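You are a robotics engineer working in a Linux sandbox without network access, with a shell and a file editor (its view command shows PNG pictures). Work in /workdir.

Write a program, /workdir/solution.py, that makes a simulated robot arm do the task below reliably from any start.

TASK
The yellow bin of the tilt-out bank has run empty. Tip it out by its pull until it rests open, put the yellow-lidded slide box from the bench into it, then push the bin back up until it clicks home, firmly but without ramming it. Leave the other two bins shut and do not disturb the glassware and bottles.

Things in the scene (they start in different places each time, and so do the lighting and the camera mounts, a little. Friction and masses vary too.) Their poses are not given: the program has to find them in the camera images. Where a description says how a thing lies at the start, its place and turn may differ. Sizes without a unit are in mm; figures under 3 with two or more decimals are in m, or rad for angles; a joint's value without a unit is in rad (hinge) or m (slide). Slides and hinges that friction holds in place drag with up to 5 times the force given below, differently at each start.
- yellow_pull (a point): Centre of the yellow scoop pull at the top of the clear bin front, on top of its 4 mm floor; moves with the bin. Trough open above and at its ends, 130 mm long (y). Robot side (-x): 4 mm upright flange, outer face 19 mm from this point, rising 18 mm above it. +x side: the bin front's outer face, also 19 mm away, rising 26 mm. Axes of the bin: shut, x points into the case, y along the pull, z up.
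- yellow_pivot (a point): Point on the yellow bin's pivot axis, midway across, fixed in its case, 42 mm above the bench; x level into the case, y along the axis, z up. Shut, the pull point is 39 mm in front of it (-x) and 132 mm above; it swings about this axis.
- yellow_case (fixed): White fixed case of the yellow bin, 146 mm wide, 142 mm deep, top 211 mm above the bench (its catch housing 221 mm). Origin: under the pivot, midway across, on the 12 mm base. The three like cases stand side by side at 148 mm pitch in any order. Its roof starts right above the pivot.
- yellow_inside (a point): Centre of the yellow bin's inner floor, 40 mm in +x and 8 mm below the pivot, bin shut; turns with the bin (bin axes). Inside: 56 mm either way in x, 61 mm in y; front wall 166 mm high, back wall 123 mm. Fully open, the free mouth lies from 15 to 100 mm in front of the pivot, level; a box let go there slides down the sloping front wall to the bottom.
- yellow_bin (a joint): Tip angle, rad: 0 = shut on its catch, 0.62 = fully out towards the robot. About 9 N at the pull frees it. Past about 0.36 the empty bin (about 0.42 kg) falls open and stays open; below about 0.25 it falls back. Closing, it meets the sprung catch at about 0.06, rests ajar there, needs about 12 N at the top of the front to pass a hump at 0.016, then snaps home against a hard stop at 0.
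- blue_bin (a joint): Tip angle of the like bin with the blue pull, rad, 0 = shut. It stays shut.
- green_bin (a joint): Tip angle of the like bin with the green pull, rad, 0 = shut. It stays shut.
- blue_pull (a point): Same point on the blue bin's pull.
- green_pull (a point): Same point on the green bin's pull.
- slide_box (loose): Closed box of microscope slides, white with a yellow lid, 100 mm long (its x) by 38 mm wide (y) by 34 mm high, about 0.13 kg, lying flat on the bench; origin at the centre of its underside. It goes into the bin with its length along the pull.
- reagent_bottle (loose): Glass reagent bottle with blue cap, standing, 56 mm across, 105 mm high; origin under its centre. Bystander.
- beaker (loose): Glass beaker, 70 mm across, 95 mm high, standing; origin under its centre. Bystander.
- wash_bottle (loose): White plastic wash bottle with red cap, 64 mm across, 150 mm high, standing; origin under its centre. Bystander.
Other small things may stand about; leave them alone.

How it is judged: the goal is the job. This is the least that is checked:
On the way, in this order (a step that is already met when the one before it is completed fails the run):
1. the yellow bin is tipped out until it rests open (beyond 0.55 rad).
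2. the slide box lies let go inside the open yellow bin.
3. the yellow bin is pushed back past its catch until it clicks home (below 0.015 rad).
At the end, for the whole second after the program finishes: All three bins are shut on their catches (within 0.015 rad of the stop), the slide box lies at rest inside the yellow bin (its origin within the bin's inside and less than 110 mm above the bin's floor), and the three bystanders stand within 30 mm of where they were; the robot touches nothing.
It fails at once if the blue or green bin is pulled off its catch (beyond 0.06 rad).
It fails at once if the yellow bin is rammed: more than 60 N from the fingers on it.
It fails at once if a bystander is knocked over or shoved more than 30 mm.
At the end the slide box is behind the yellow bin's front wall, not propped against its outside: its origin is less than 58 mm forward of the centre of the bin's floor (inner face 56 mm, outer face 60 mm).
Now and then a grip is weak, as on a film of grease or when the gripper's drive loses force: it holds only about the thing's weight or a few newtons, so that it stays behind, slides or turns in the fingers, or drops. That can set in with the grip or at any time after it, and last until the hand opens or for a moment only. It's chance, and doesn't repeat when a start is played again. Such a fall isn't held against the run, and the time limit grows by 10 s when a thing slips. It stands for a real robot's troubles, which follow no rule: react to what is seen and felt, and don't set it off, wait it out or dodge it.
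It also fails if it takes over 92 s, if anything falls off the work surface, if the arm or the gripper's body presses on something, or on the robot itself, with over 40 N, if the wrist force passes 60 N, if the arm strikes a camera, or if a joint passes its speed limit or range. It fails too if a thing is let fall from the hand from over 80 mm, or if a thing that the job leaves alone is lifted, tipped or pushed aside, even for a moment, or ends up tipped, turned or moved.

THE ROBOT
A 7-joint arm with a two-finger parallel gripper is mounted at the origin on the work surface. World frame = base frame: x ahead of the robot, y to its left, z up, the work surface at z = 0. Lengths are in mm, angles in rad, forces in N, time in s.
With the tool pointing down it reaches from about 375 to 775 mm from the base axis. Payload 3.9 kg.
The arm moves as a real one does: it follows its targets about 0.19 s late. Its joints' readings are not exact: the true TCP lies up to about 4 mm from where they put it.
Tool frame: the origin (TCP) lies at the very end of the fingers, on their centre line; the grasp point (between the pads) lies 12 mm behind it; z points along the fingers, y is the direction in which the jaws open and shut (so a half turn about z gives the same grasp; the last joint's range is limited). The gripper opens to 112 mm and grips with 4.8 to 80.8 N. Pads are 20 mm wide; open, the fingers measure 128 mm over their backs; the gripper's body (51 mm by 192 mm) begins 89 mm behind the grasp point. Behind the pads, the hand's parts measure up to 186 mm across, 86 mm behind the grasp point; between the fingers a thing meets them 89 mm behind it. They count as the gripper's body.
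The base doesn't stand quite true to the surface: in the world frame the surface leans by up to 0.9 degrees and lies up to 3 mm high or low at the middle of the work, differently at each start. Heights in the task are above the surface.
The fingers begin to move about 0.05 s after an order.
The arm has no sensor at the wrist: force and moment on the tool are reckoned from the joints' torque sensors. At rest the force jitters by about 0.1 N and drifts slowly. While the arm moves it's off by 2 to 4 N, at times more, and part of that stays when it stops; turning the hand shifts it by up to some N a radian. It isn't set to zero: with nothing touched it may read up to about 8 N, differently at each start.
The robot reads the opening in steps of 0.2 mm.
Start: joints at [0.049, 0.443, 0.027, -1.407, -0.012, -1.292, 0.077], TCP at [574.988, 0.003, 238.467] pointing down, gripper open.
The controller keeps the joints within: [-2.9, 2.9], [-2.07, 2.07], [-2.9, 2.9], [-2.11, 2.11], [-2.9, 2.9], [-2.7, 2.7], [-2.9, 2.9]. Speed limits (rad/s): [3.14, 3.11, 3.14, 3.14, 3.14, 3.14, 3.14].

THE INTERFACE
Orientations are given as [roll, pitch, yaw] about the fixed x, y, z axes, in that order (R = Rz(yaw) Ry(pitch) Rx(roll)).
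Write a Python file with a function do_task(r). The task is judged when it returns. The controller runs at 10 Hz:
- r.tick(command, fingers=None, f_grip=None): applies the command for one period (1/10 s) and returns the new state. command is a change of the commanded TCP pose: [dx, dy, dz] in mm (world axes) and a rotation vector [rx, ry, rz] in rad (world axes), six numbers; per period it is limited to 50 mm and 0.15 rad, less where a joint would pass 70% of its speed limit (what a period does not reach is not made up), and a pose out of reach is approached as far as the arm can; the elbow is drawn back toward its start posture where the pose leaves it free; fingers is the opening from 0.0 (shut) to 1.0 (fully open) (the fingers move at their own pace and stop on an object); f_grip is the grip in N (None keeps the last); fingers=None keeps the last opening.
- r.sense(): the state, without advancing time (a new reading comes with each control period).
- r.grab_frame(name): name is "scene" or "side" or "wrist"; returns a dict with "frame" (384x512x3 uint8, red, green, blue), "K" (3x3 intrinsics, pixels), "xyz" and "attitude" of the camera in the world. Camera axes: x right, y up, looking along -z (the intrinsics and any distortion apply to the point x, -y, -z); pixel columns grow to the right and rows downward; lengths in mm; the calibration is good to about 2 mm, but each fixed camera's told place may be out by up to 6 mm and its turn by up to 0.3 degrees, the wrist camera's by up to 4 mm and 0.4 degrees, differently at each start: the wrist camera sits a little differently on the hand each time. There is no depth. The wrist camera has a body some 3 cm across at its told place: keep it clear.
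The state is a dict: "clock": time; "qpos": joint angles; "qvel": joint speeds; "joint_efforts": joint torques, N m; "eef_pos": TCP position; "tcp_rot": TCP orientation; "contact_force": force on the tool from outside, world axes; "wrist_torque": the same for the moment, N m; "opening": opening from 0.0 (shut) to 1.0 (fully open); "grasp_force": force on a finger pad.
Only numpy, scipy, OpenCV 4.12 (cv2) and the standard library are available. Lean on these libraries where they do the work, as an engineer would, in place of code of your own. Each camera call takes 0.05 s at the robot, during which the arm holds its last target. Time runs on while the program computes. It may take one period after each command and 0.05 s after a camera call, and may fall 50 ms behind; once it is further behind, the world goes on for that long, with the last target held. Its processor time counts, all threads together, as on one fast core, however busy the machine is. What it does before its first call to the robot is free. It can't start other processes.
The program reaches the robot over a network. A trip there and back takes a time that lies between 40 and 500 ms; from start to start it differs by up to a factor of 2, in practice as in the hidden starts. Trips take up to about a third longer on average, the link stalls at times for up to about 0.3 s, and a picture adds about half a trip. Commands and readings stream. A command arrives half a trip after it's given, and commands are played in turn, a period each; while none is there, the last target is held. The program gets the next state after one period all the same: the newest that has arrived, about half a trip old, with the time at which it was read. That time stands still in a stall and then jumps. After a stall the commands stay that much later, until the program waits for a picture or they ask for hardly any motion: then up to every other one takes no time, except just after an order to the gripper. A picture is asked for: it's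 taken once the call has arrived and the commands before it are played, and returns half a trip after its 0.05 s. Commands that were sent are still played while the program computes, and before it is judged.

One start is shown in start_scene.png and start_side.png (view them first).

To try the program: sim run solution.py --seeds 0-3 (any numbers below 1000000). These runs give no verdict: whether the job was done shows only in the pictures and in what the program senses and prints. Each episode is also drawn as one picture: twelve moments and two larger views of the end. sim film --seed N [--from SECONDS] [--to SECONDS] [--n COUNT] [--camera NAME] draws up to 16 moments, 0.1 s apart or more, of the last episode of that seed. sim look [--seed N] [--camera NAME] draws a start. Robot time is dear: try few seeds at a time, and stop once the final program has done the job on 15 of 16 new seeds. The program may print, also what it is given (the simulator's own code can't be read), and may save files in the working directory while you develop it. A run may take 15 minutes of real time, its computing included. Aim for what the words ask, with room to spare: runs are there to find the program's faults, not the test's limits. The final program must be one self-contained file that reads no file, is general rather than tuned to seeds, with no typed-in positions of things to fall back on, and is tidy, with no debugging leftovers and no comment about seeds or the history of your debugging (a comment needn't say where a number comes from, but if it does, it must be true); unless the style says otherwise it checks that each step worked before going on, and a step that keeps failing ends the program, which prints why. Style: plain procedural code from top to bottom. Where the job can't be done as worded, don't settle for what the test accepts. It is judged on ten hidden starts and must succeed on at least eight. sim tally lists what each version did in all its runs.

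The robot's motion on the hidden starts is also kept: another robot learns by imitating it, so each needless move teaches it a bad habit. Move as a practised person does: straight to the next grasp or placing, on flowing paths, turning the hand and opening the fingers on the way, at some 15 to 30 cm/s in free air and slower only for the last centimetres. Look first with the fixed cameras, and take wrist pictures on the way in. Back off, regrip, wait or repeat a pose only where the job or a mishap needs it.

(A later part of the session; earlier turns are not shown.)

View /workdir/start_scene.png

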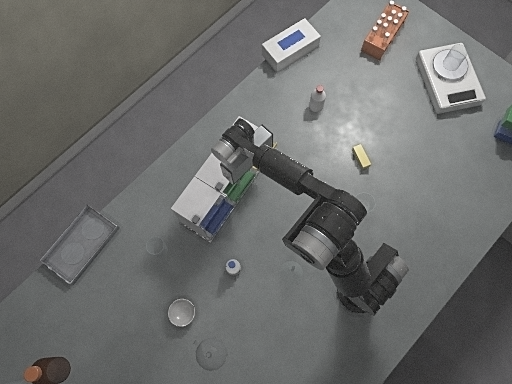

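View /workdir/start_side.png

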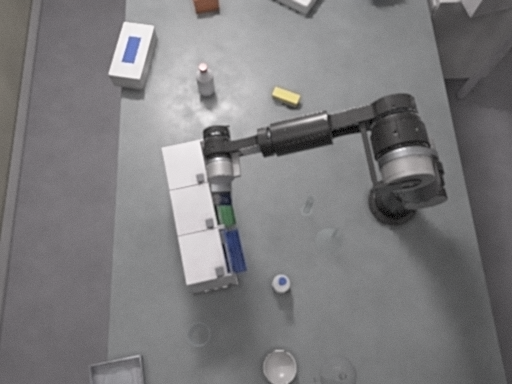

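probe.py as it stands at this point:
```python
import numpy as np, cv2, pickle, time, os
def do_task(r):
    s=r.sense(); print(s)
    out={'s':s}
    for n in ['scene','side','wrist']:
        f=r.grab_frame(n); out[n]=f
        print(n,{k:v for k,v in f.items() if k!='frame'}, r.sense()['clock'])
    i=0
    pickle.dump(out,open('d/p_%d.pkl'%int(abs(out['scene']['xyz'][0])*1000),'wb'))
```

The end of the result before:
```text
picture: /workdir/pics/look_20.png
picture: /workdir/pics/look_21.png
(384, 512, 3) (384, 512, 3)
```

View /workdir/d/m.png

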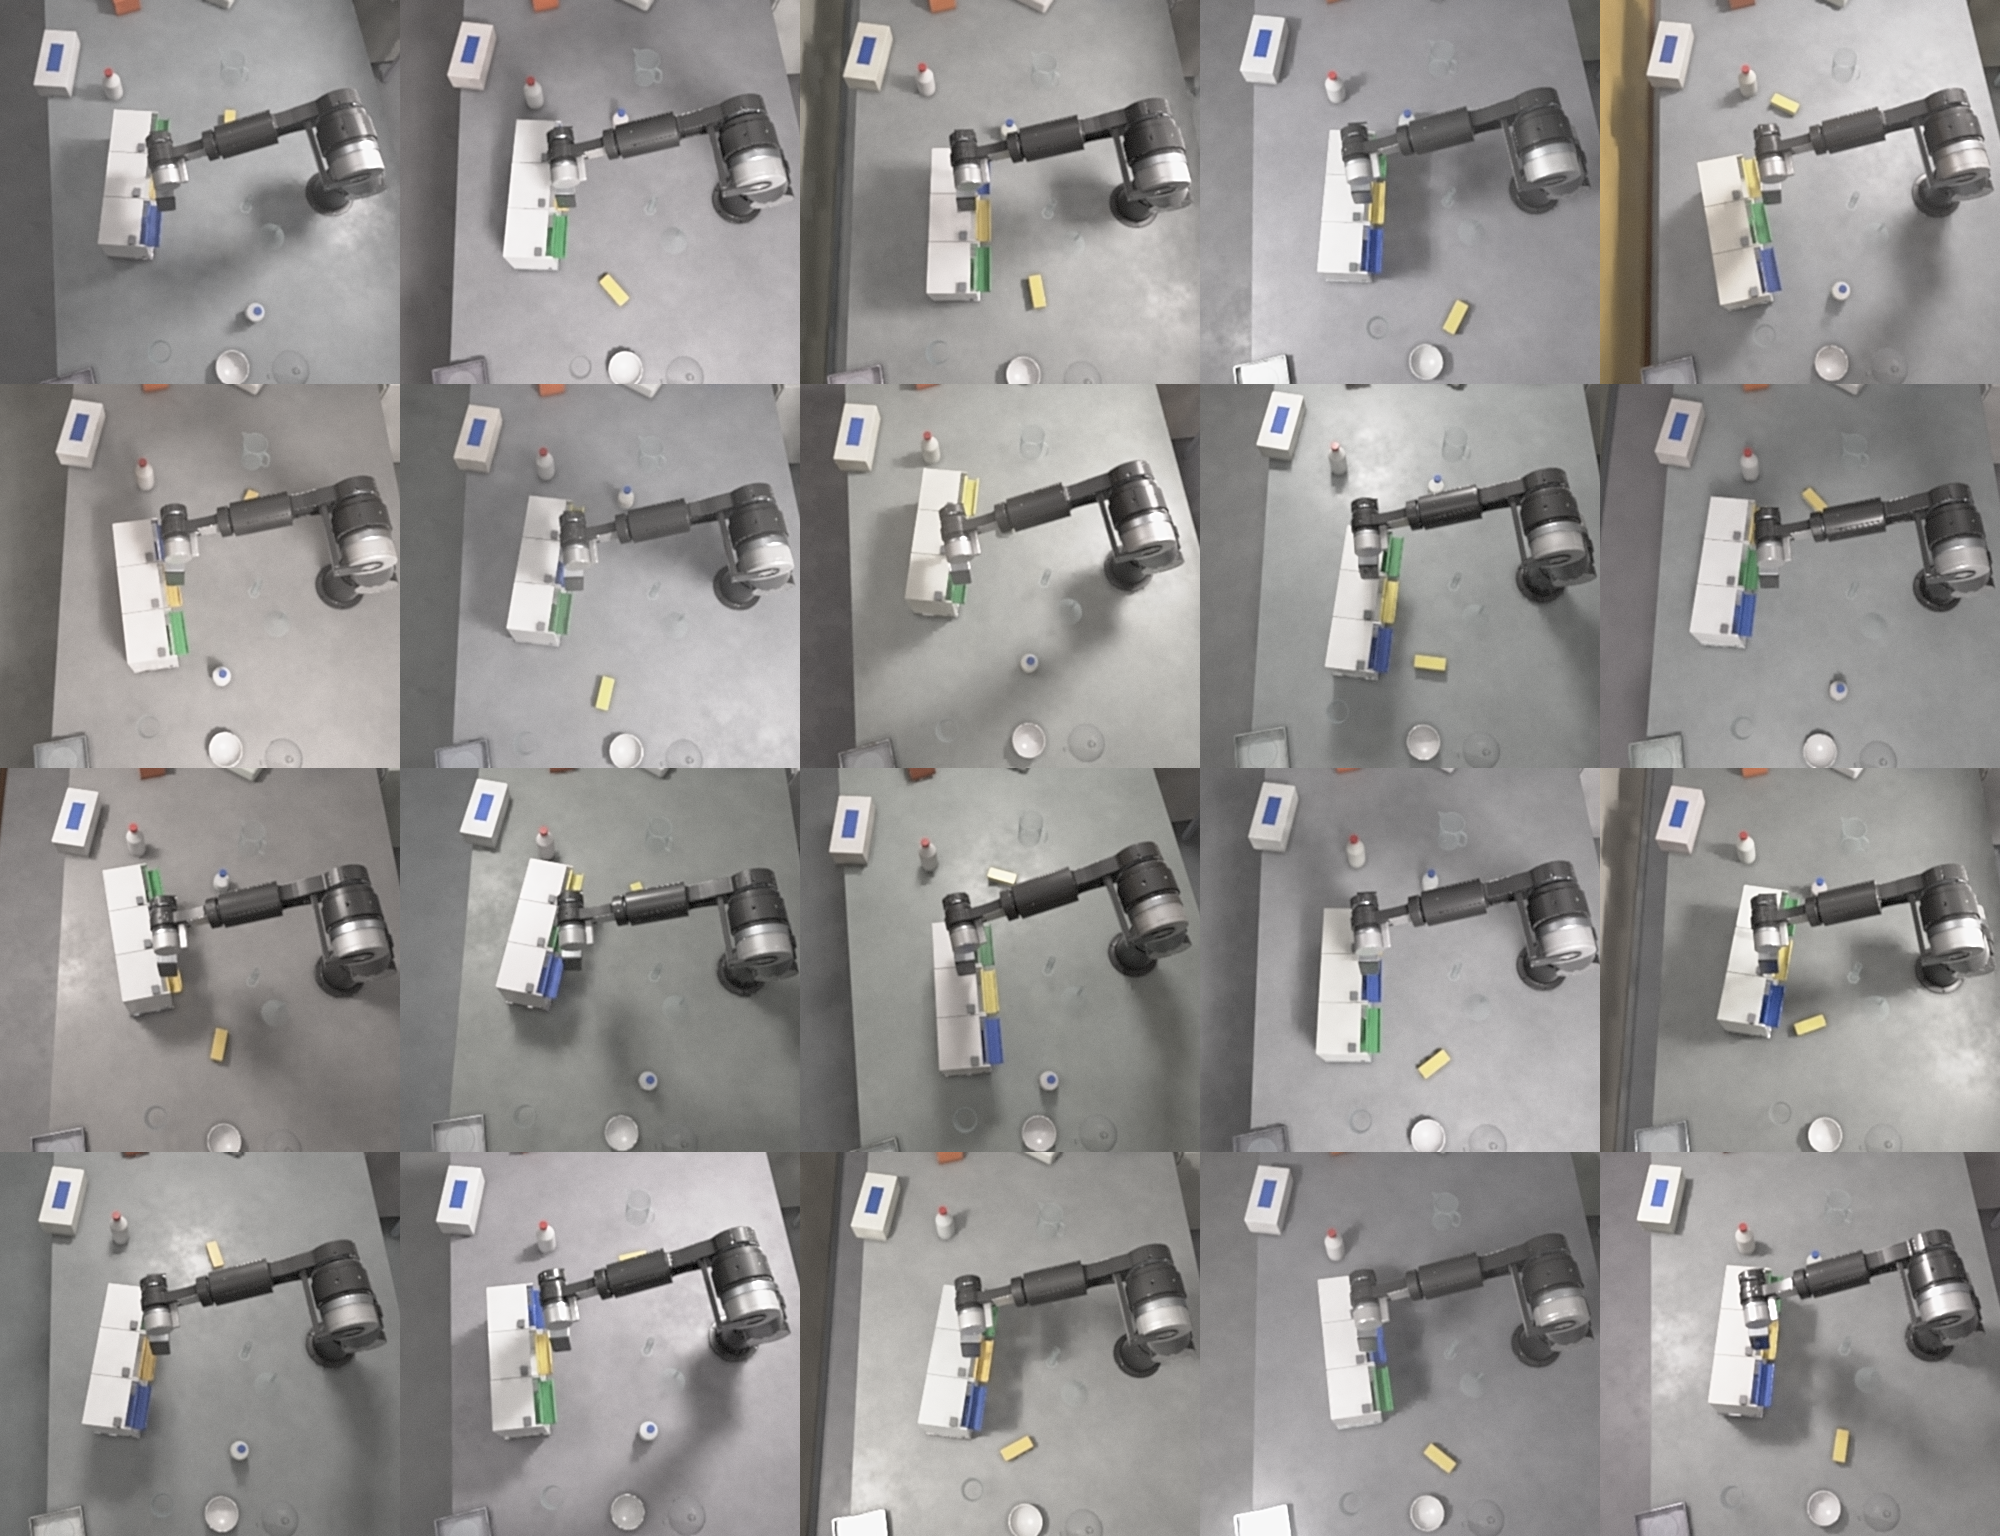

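```bash
cd /workdir; mv d/p_132182.pkl d/s0.pkl; mv d/p_156151.pkl d/s1.pkl; mv d/p_146351.pkl d/s2.pkl; mv d/p_123979.pkl d/s3.pkl
for s in 8 11 16 18; do sim run probe.py --seeds $s >/dev/null; mv d/p_*.pkl d/s$s.pkl; done
for s in $(seq 0 39); do p=$(sim look --seed $s --camera wrist | cut -d' ' -f2); cp $p d/w$s.png; done
python3 -c "
import cv2,numpy as np
a=[cv2.imread(f'd/w{i}.png')[:320] for i in range(4,24)]
cv2.imwrite('d/m.png',np.vstack([np.hstack(a[i:i+4]) for i in range(0,20,4)]))
a=[cv2.resize(cv2.imread(f'd/w{i}.png')[200:310,100:512],None,fx=4,fy=4,interpolation=cv2.INTER_CUBIC) for i in (1,8,13)]
cv2.imwrite('d/m2.png',np.vstack(a))"
```

View /workdir/d/m.png

View /workdir/d/m2.png

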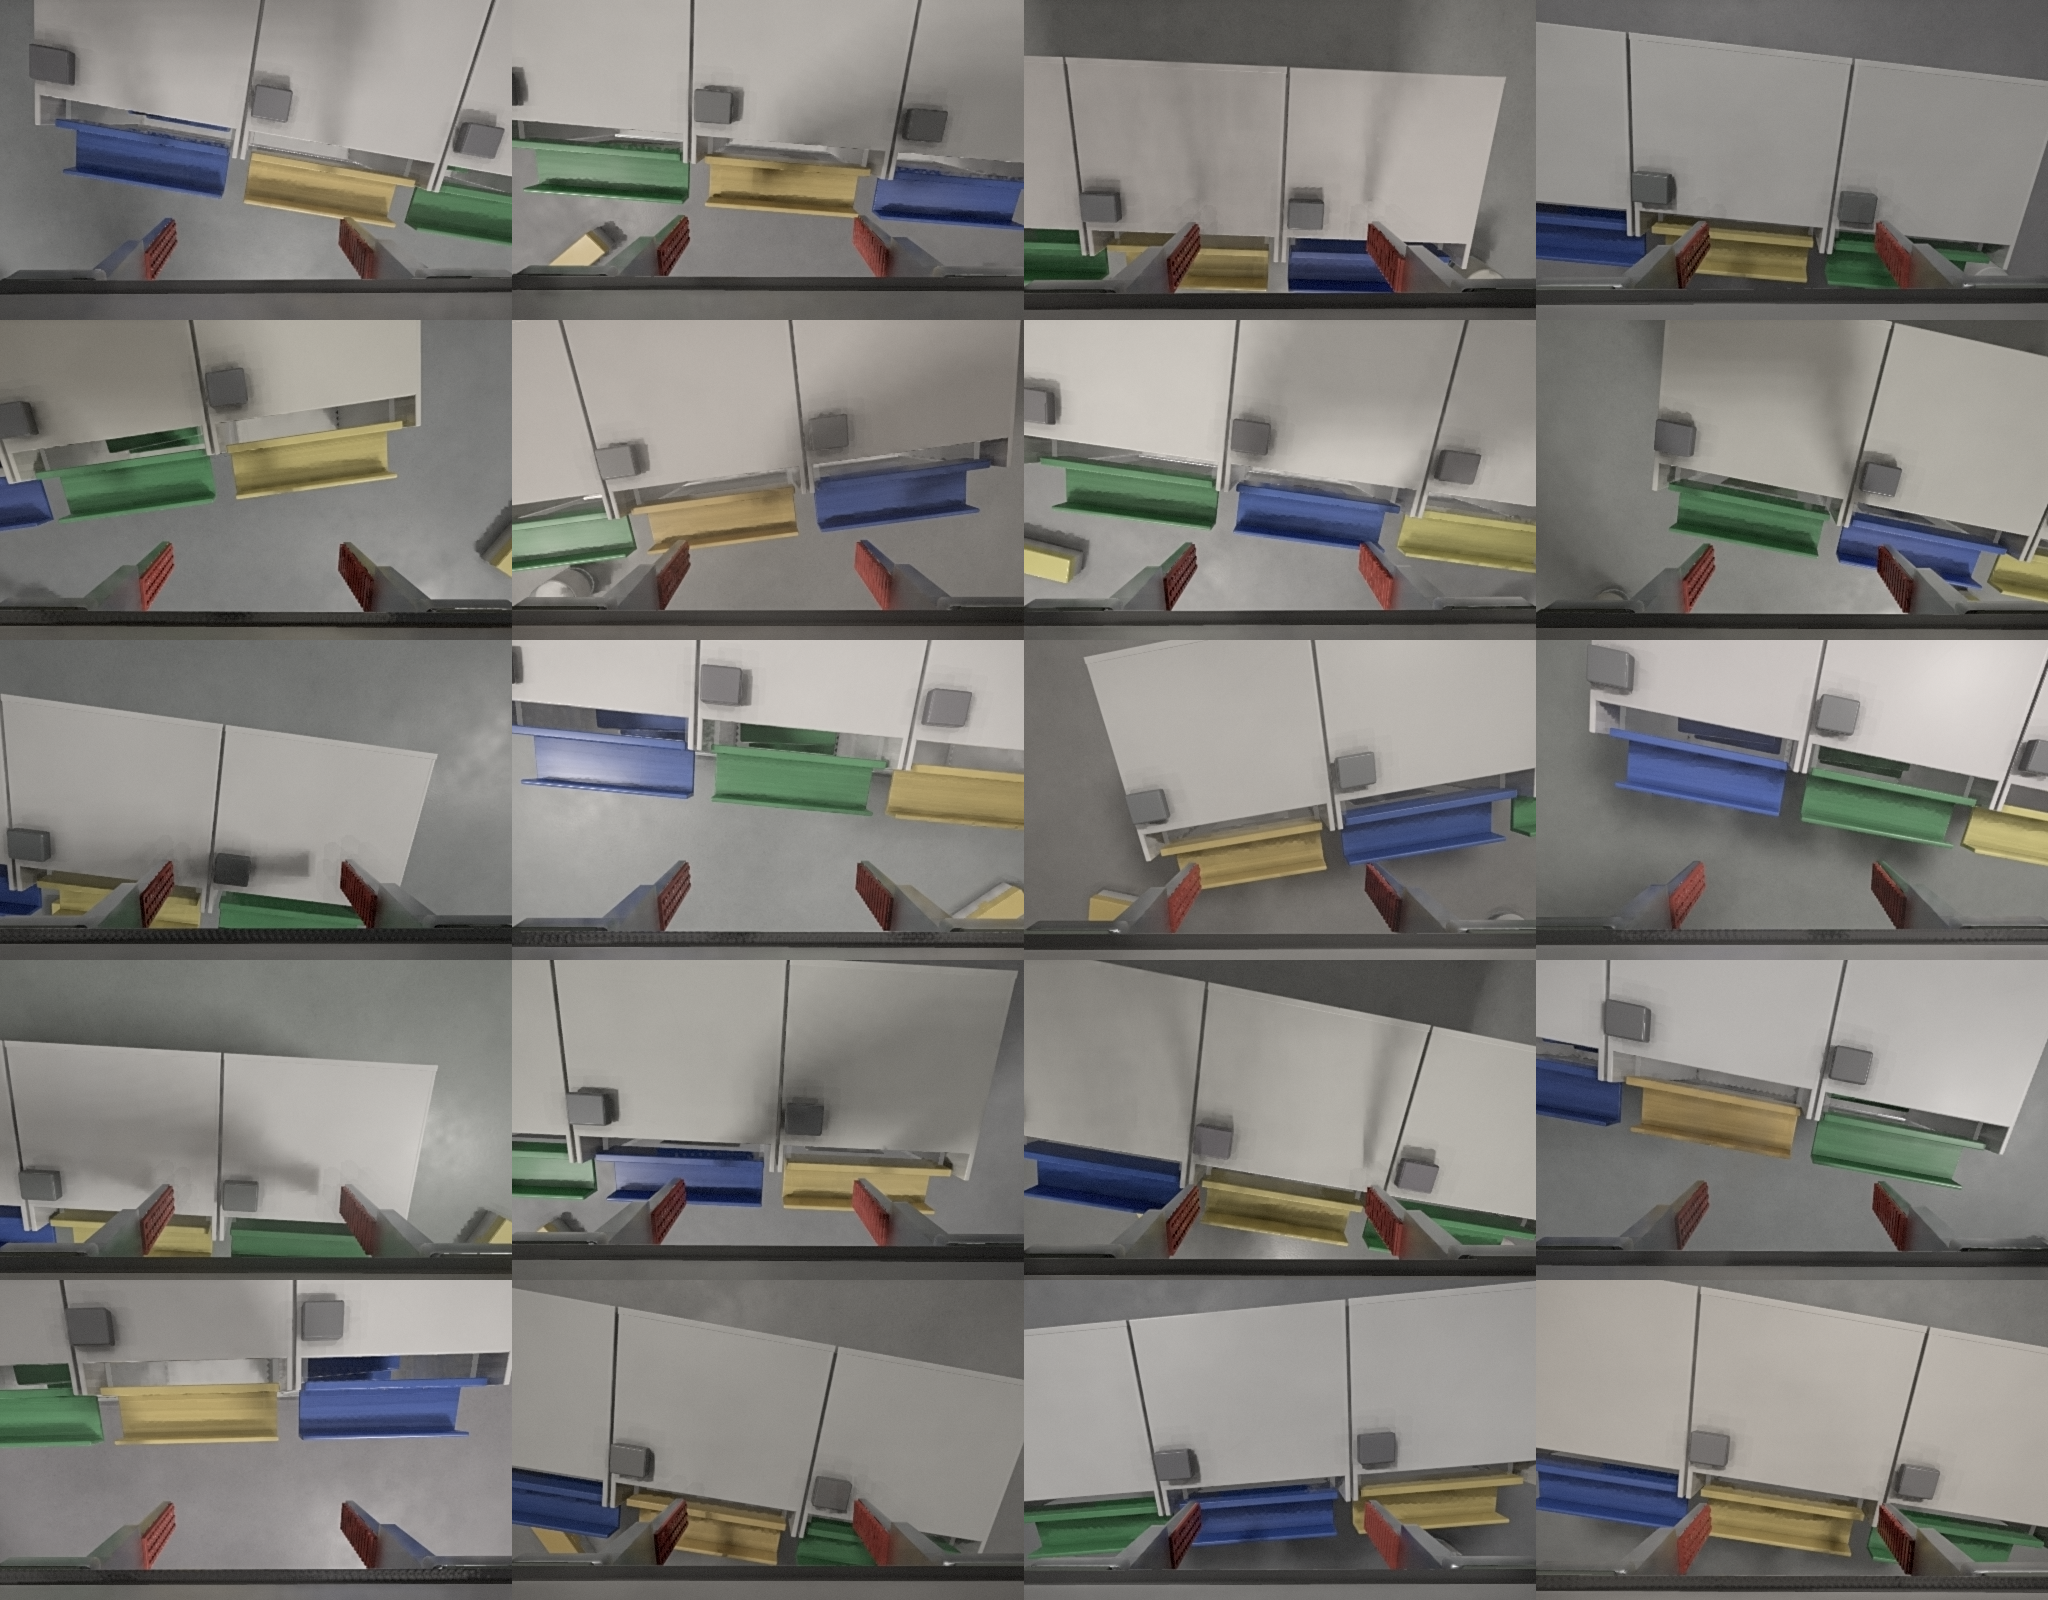

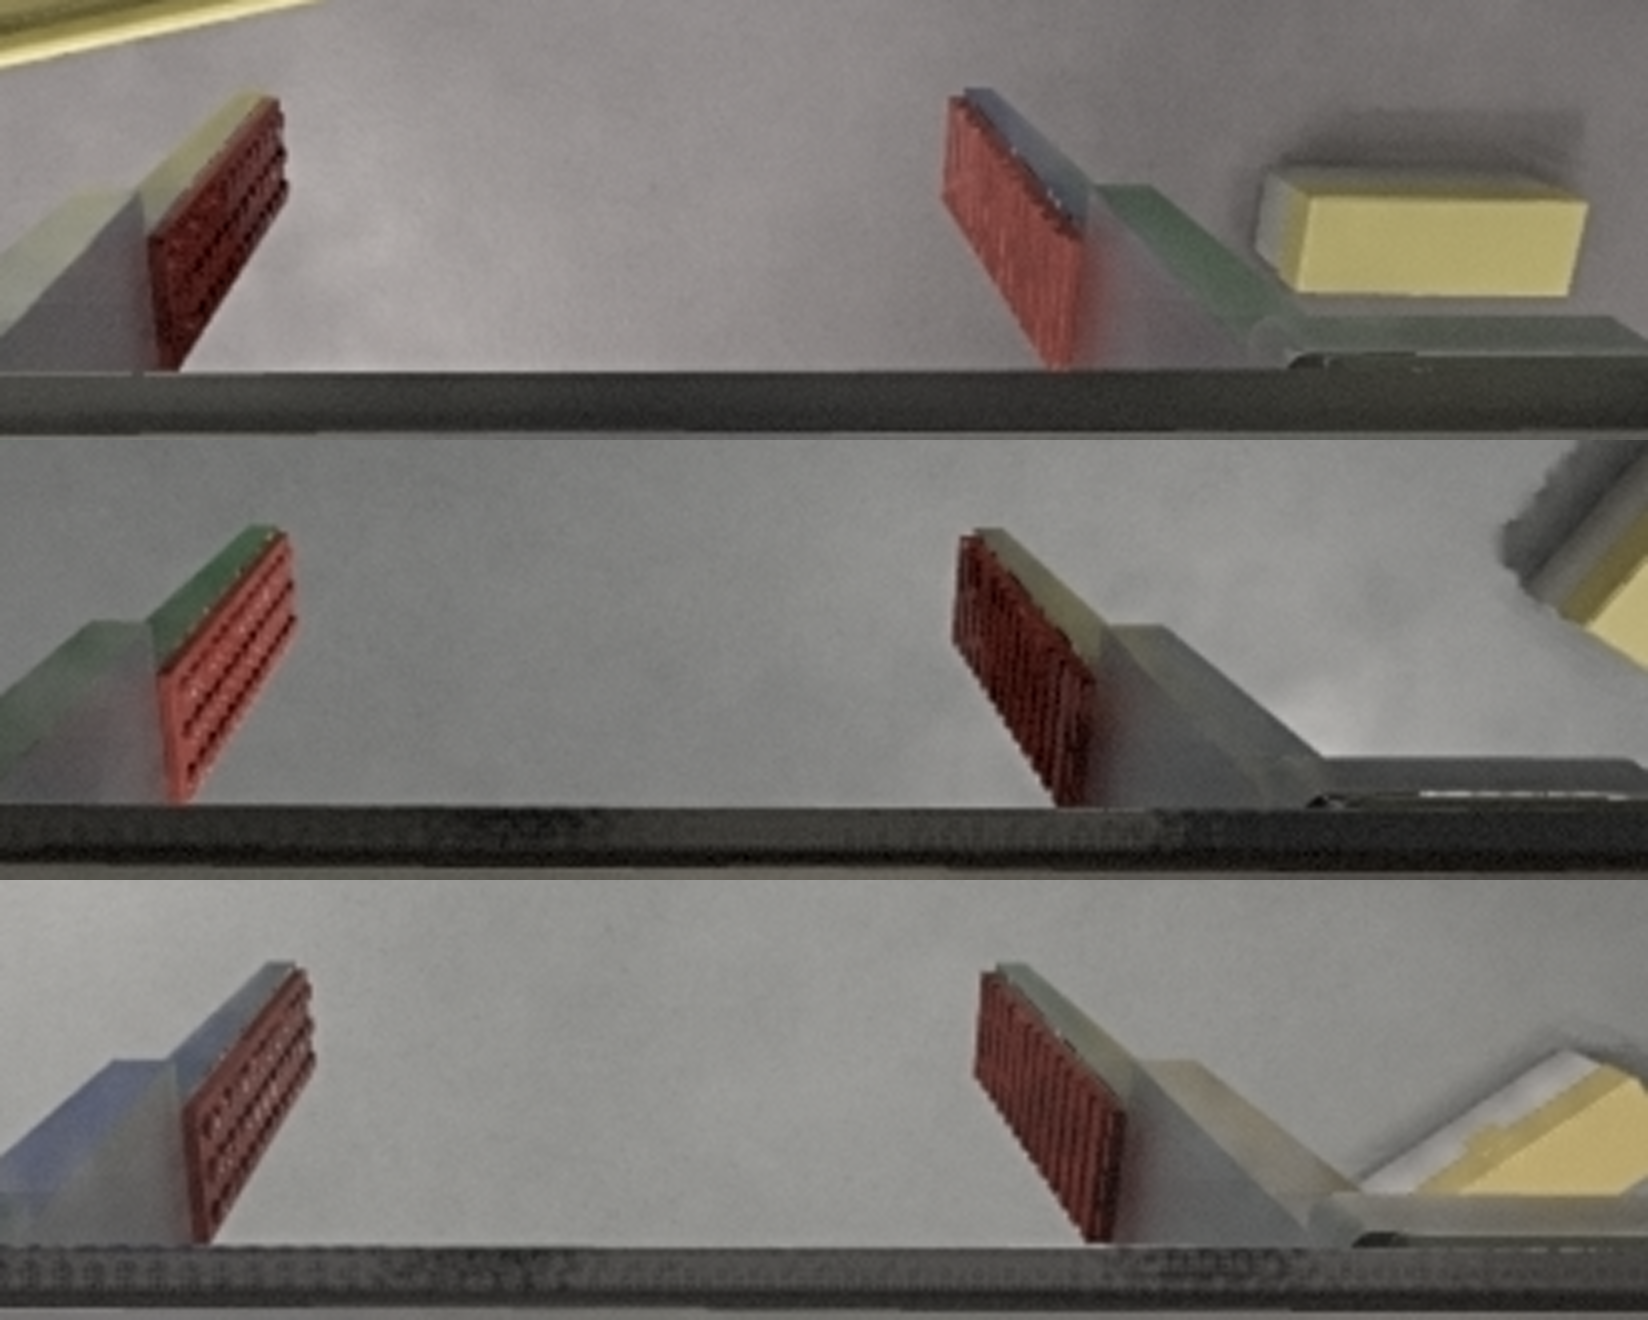

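```bash
cd /workdir; ls d | head -70 | tr '\n' ' '; cat > g.py <<'E'
import pickle,cv2,numpy as np
from scipy.spatial.transform import Rotation as Ro
np.set_printoptions(precision=2,suppress=True,linewidth=150)
d=pickle.load(open('d/s1.pkl','rb'));w=d['wrist'];s=d['s']
Rt=Ro.from_euler('xyz',s['tcp_rot']).as_matrix();Rc=Ro.from_euler('xyz',w['attitude']).as_matrix()@np.diag([1,-1,-1])
R=Rt.T@Rc;c=Rt.T@(w['xyz']-s['eef_pos']);K=w['K'];print(R,c)
def bp(u,v,ax,val):
    r=R@np.linalg.solve(K,[u,v,1]);return c+r*(val-c[ax])/r[ax]
for p in [(948,98),(943,195),(1083,238),(1090,186),(1300,330)]: print(p,bp(100+p[0]/4-.4,200+p[1]/4-.4,1,56))
for p in [(283,102),(288,195),(150,238),(135,190)]: print(p,bp(100+p[0]/4-.4,200+p[1]/4-.4,1,-56))
for p in [(1090,186),(1150,186),(135,190),(75,190)]: print(p,bp(100+p[0]/4-.4,200+p[1]/4-.4,2,-55))
for p in [(948,98),(965,88),(990,88)]: print(p,bp(100+p[0]/4-.4,200+p[1]/4-.4,2,0))
A=[];ims=[]
for i in range(40):
    im=cv2.GaussianBlur(cv2.imread(f'd/w{i}.png')[:,:,::-1].astype(np.float32),(0,0),.8)
    red=(im[...,0]+im[...,2]-2*im[...,1]-0*abs(im[...,1]-im[...,2]))/(im.sum(2)+15)*(im[...,0]>im[...,2])
    ims.append(np.clip(red[210:300,120:400]*600,0,255))
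    m=(red>.15).astype(np.uint8)
    n,l,st,ce=cv2.connectedComponentsWithStats(m);k=1+np.argsort(-st[1:,4])[:2];k=k[np.argsort(ce[k,0])]
    A.append(np.r_[ce[k].ravel(),st[k,4]])
A=np.array(A);print(A.mean(0),A.std(0))
cv2.imwrite('d/m.png',cv2.resize(np.vstack([np.hstack(ims[i:i+3]) for i in range(0,18,3)]),None,fx=2,fy=2))
# glassware
def ray(f,u,v): return f['xyz'],Ro.from_euler('xyz',f['attitude']).as_matrix()@np.diag([1,-1,-1])@np.linalg.solve(f['K'],[u,v,1])
for nm,b,t in [('cyl',(1647,406),(1657,386)),('flask',(1698,470),(1708,452)),('jug',(1628,142),(1637,108))]:
    o,r=ray(d['side'],(b[0]-1024)/2,b[1]/2);p=o-r*o[2]/r[2]
    o,r=ray(d['side'],(t[0]-1024)/2,t[1]/2);k=(p-o)[:2]@r[:2]/(r[:2]@r[:2]);print(nm,p,o+k*r)
E
python3 g.py
```

View /workdir/d/m.png

```text
m.png m2.png s0.pkl s1.pkl s11.pkl s16.pkl s18.pkl s2.pkl s3.pkl s8.pkl v0.png v1.png v2.png v3.png w0.png w1.png w10.png w11.png w12.png w13.png w14.png w15.png w16.png w17.png w18.png w19.png w2.png w20.png w21.png w22.png w23.png w24.png w25.png w26.png w27.png w28.png w29.png w3.png w30.png w31.png w32.png w33.png w34.png w35.png w36.png w37.png w38.png w39.png w4.png w5.png w6.png w7.png w8.png w9.png [[ 0.   -0.97 -0.25]
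 [ 1.    0.   -0.  ]
 [ 0.   -0.25  0.97]] [  75.65   -2.81 -190.63]
(948, 98) [ 2.92 56.   10.16]
(943, 195) [-15.28  56.     8.88]
(1083, 238) [  6.92  56.   -52.74]
(1090, 186) [ 14.24  56.   -53.18]
(1300, 330) [ 21.15  56.   -98.67]
(283, 102) [ 10.79 -56.   -13.68]
(288, 195) [ -4.67 -56.   -14.63]
(150, 238) [ 14.2  -56.   -67.54]
(135, 190) [ 21.21 -56.   -70.07]
(1090, 186) [ 15.05  55.22 -55.  ]
(1150, 186) [ 15.06  62.62 -55.  ]
(135, 190) [ 14.4  -62.65 -55.  ]
(75, 190) [ 14.4  -70.06 -55.  ]
(948, 98) [ 6.6  53.03  0.  ]
(965, 88) [ 8.4  55.79  0.  ]
(990, 88) [ 8.4  60.03  0.  ]
[ 155.85  257.27  353.25  256.07  719.92 1000.73] [  3.93   6.83  33.09   5.66 306.42 301.03]
cyl [298.93  13.41   0.  ] [298.16  13.87 111.39]
flask [225.96 132.04   0.  ] [230.16 127.9  108.28]
jug [ 273.74 -513.95    0.  ] [ 270.63 -513.02  109.89]
[ WARN:0@0.711] global loadsave.cpp:1063 imwrite_ Unsupported depth image for selected encoder is fallbacked to CV_8U.
```

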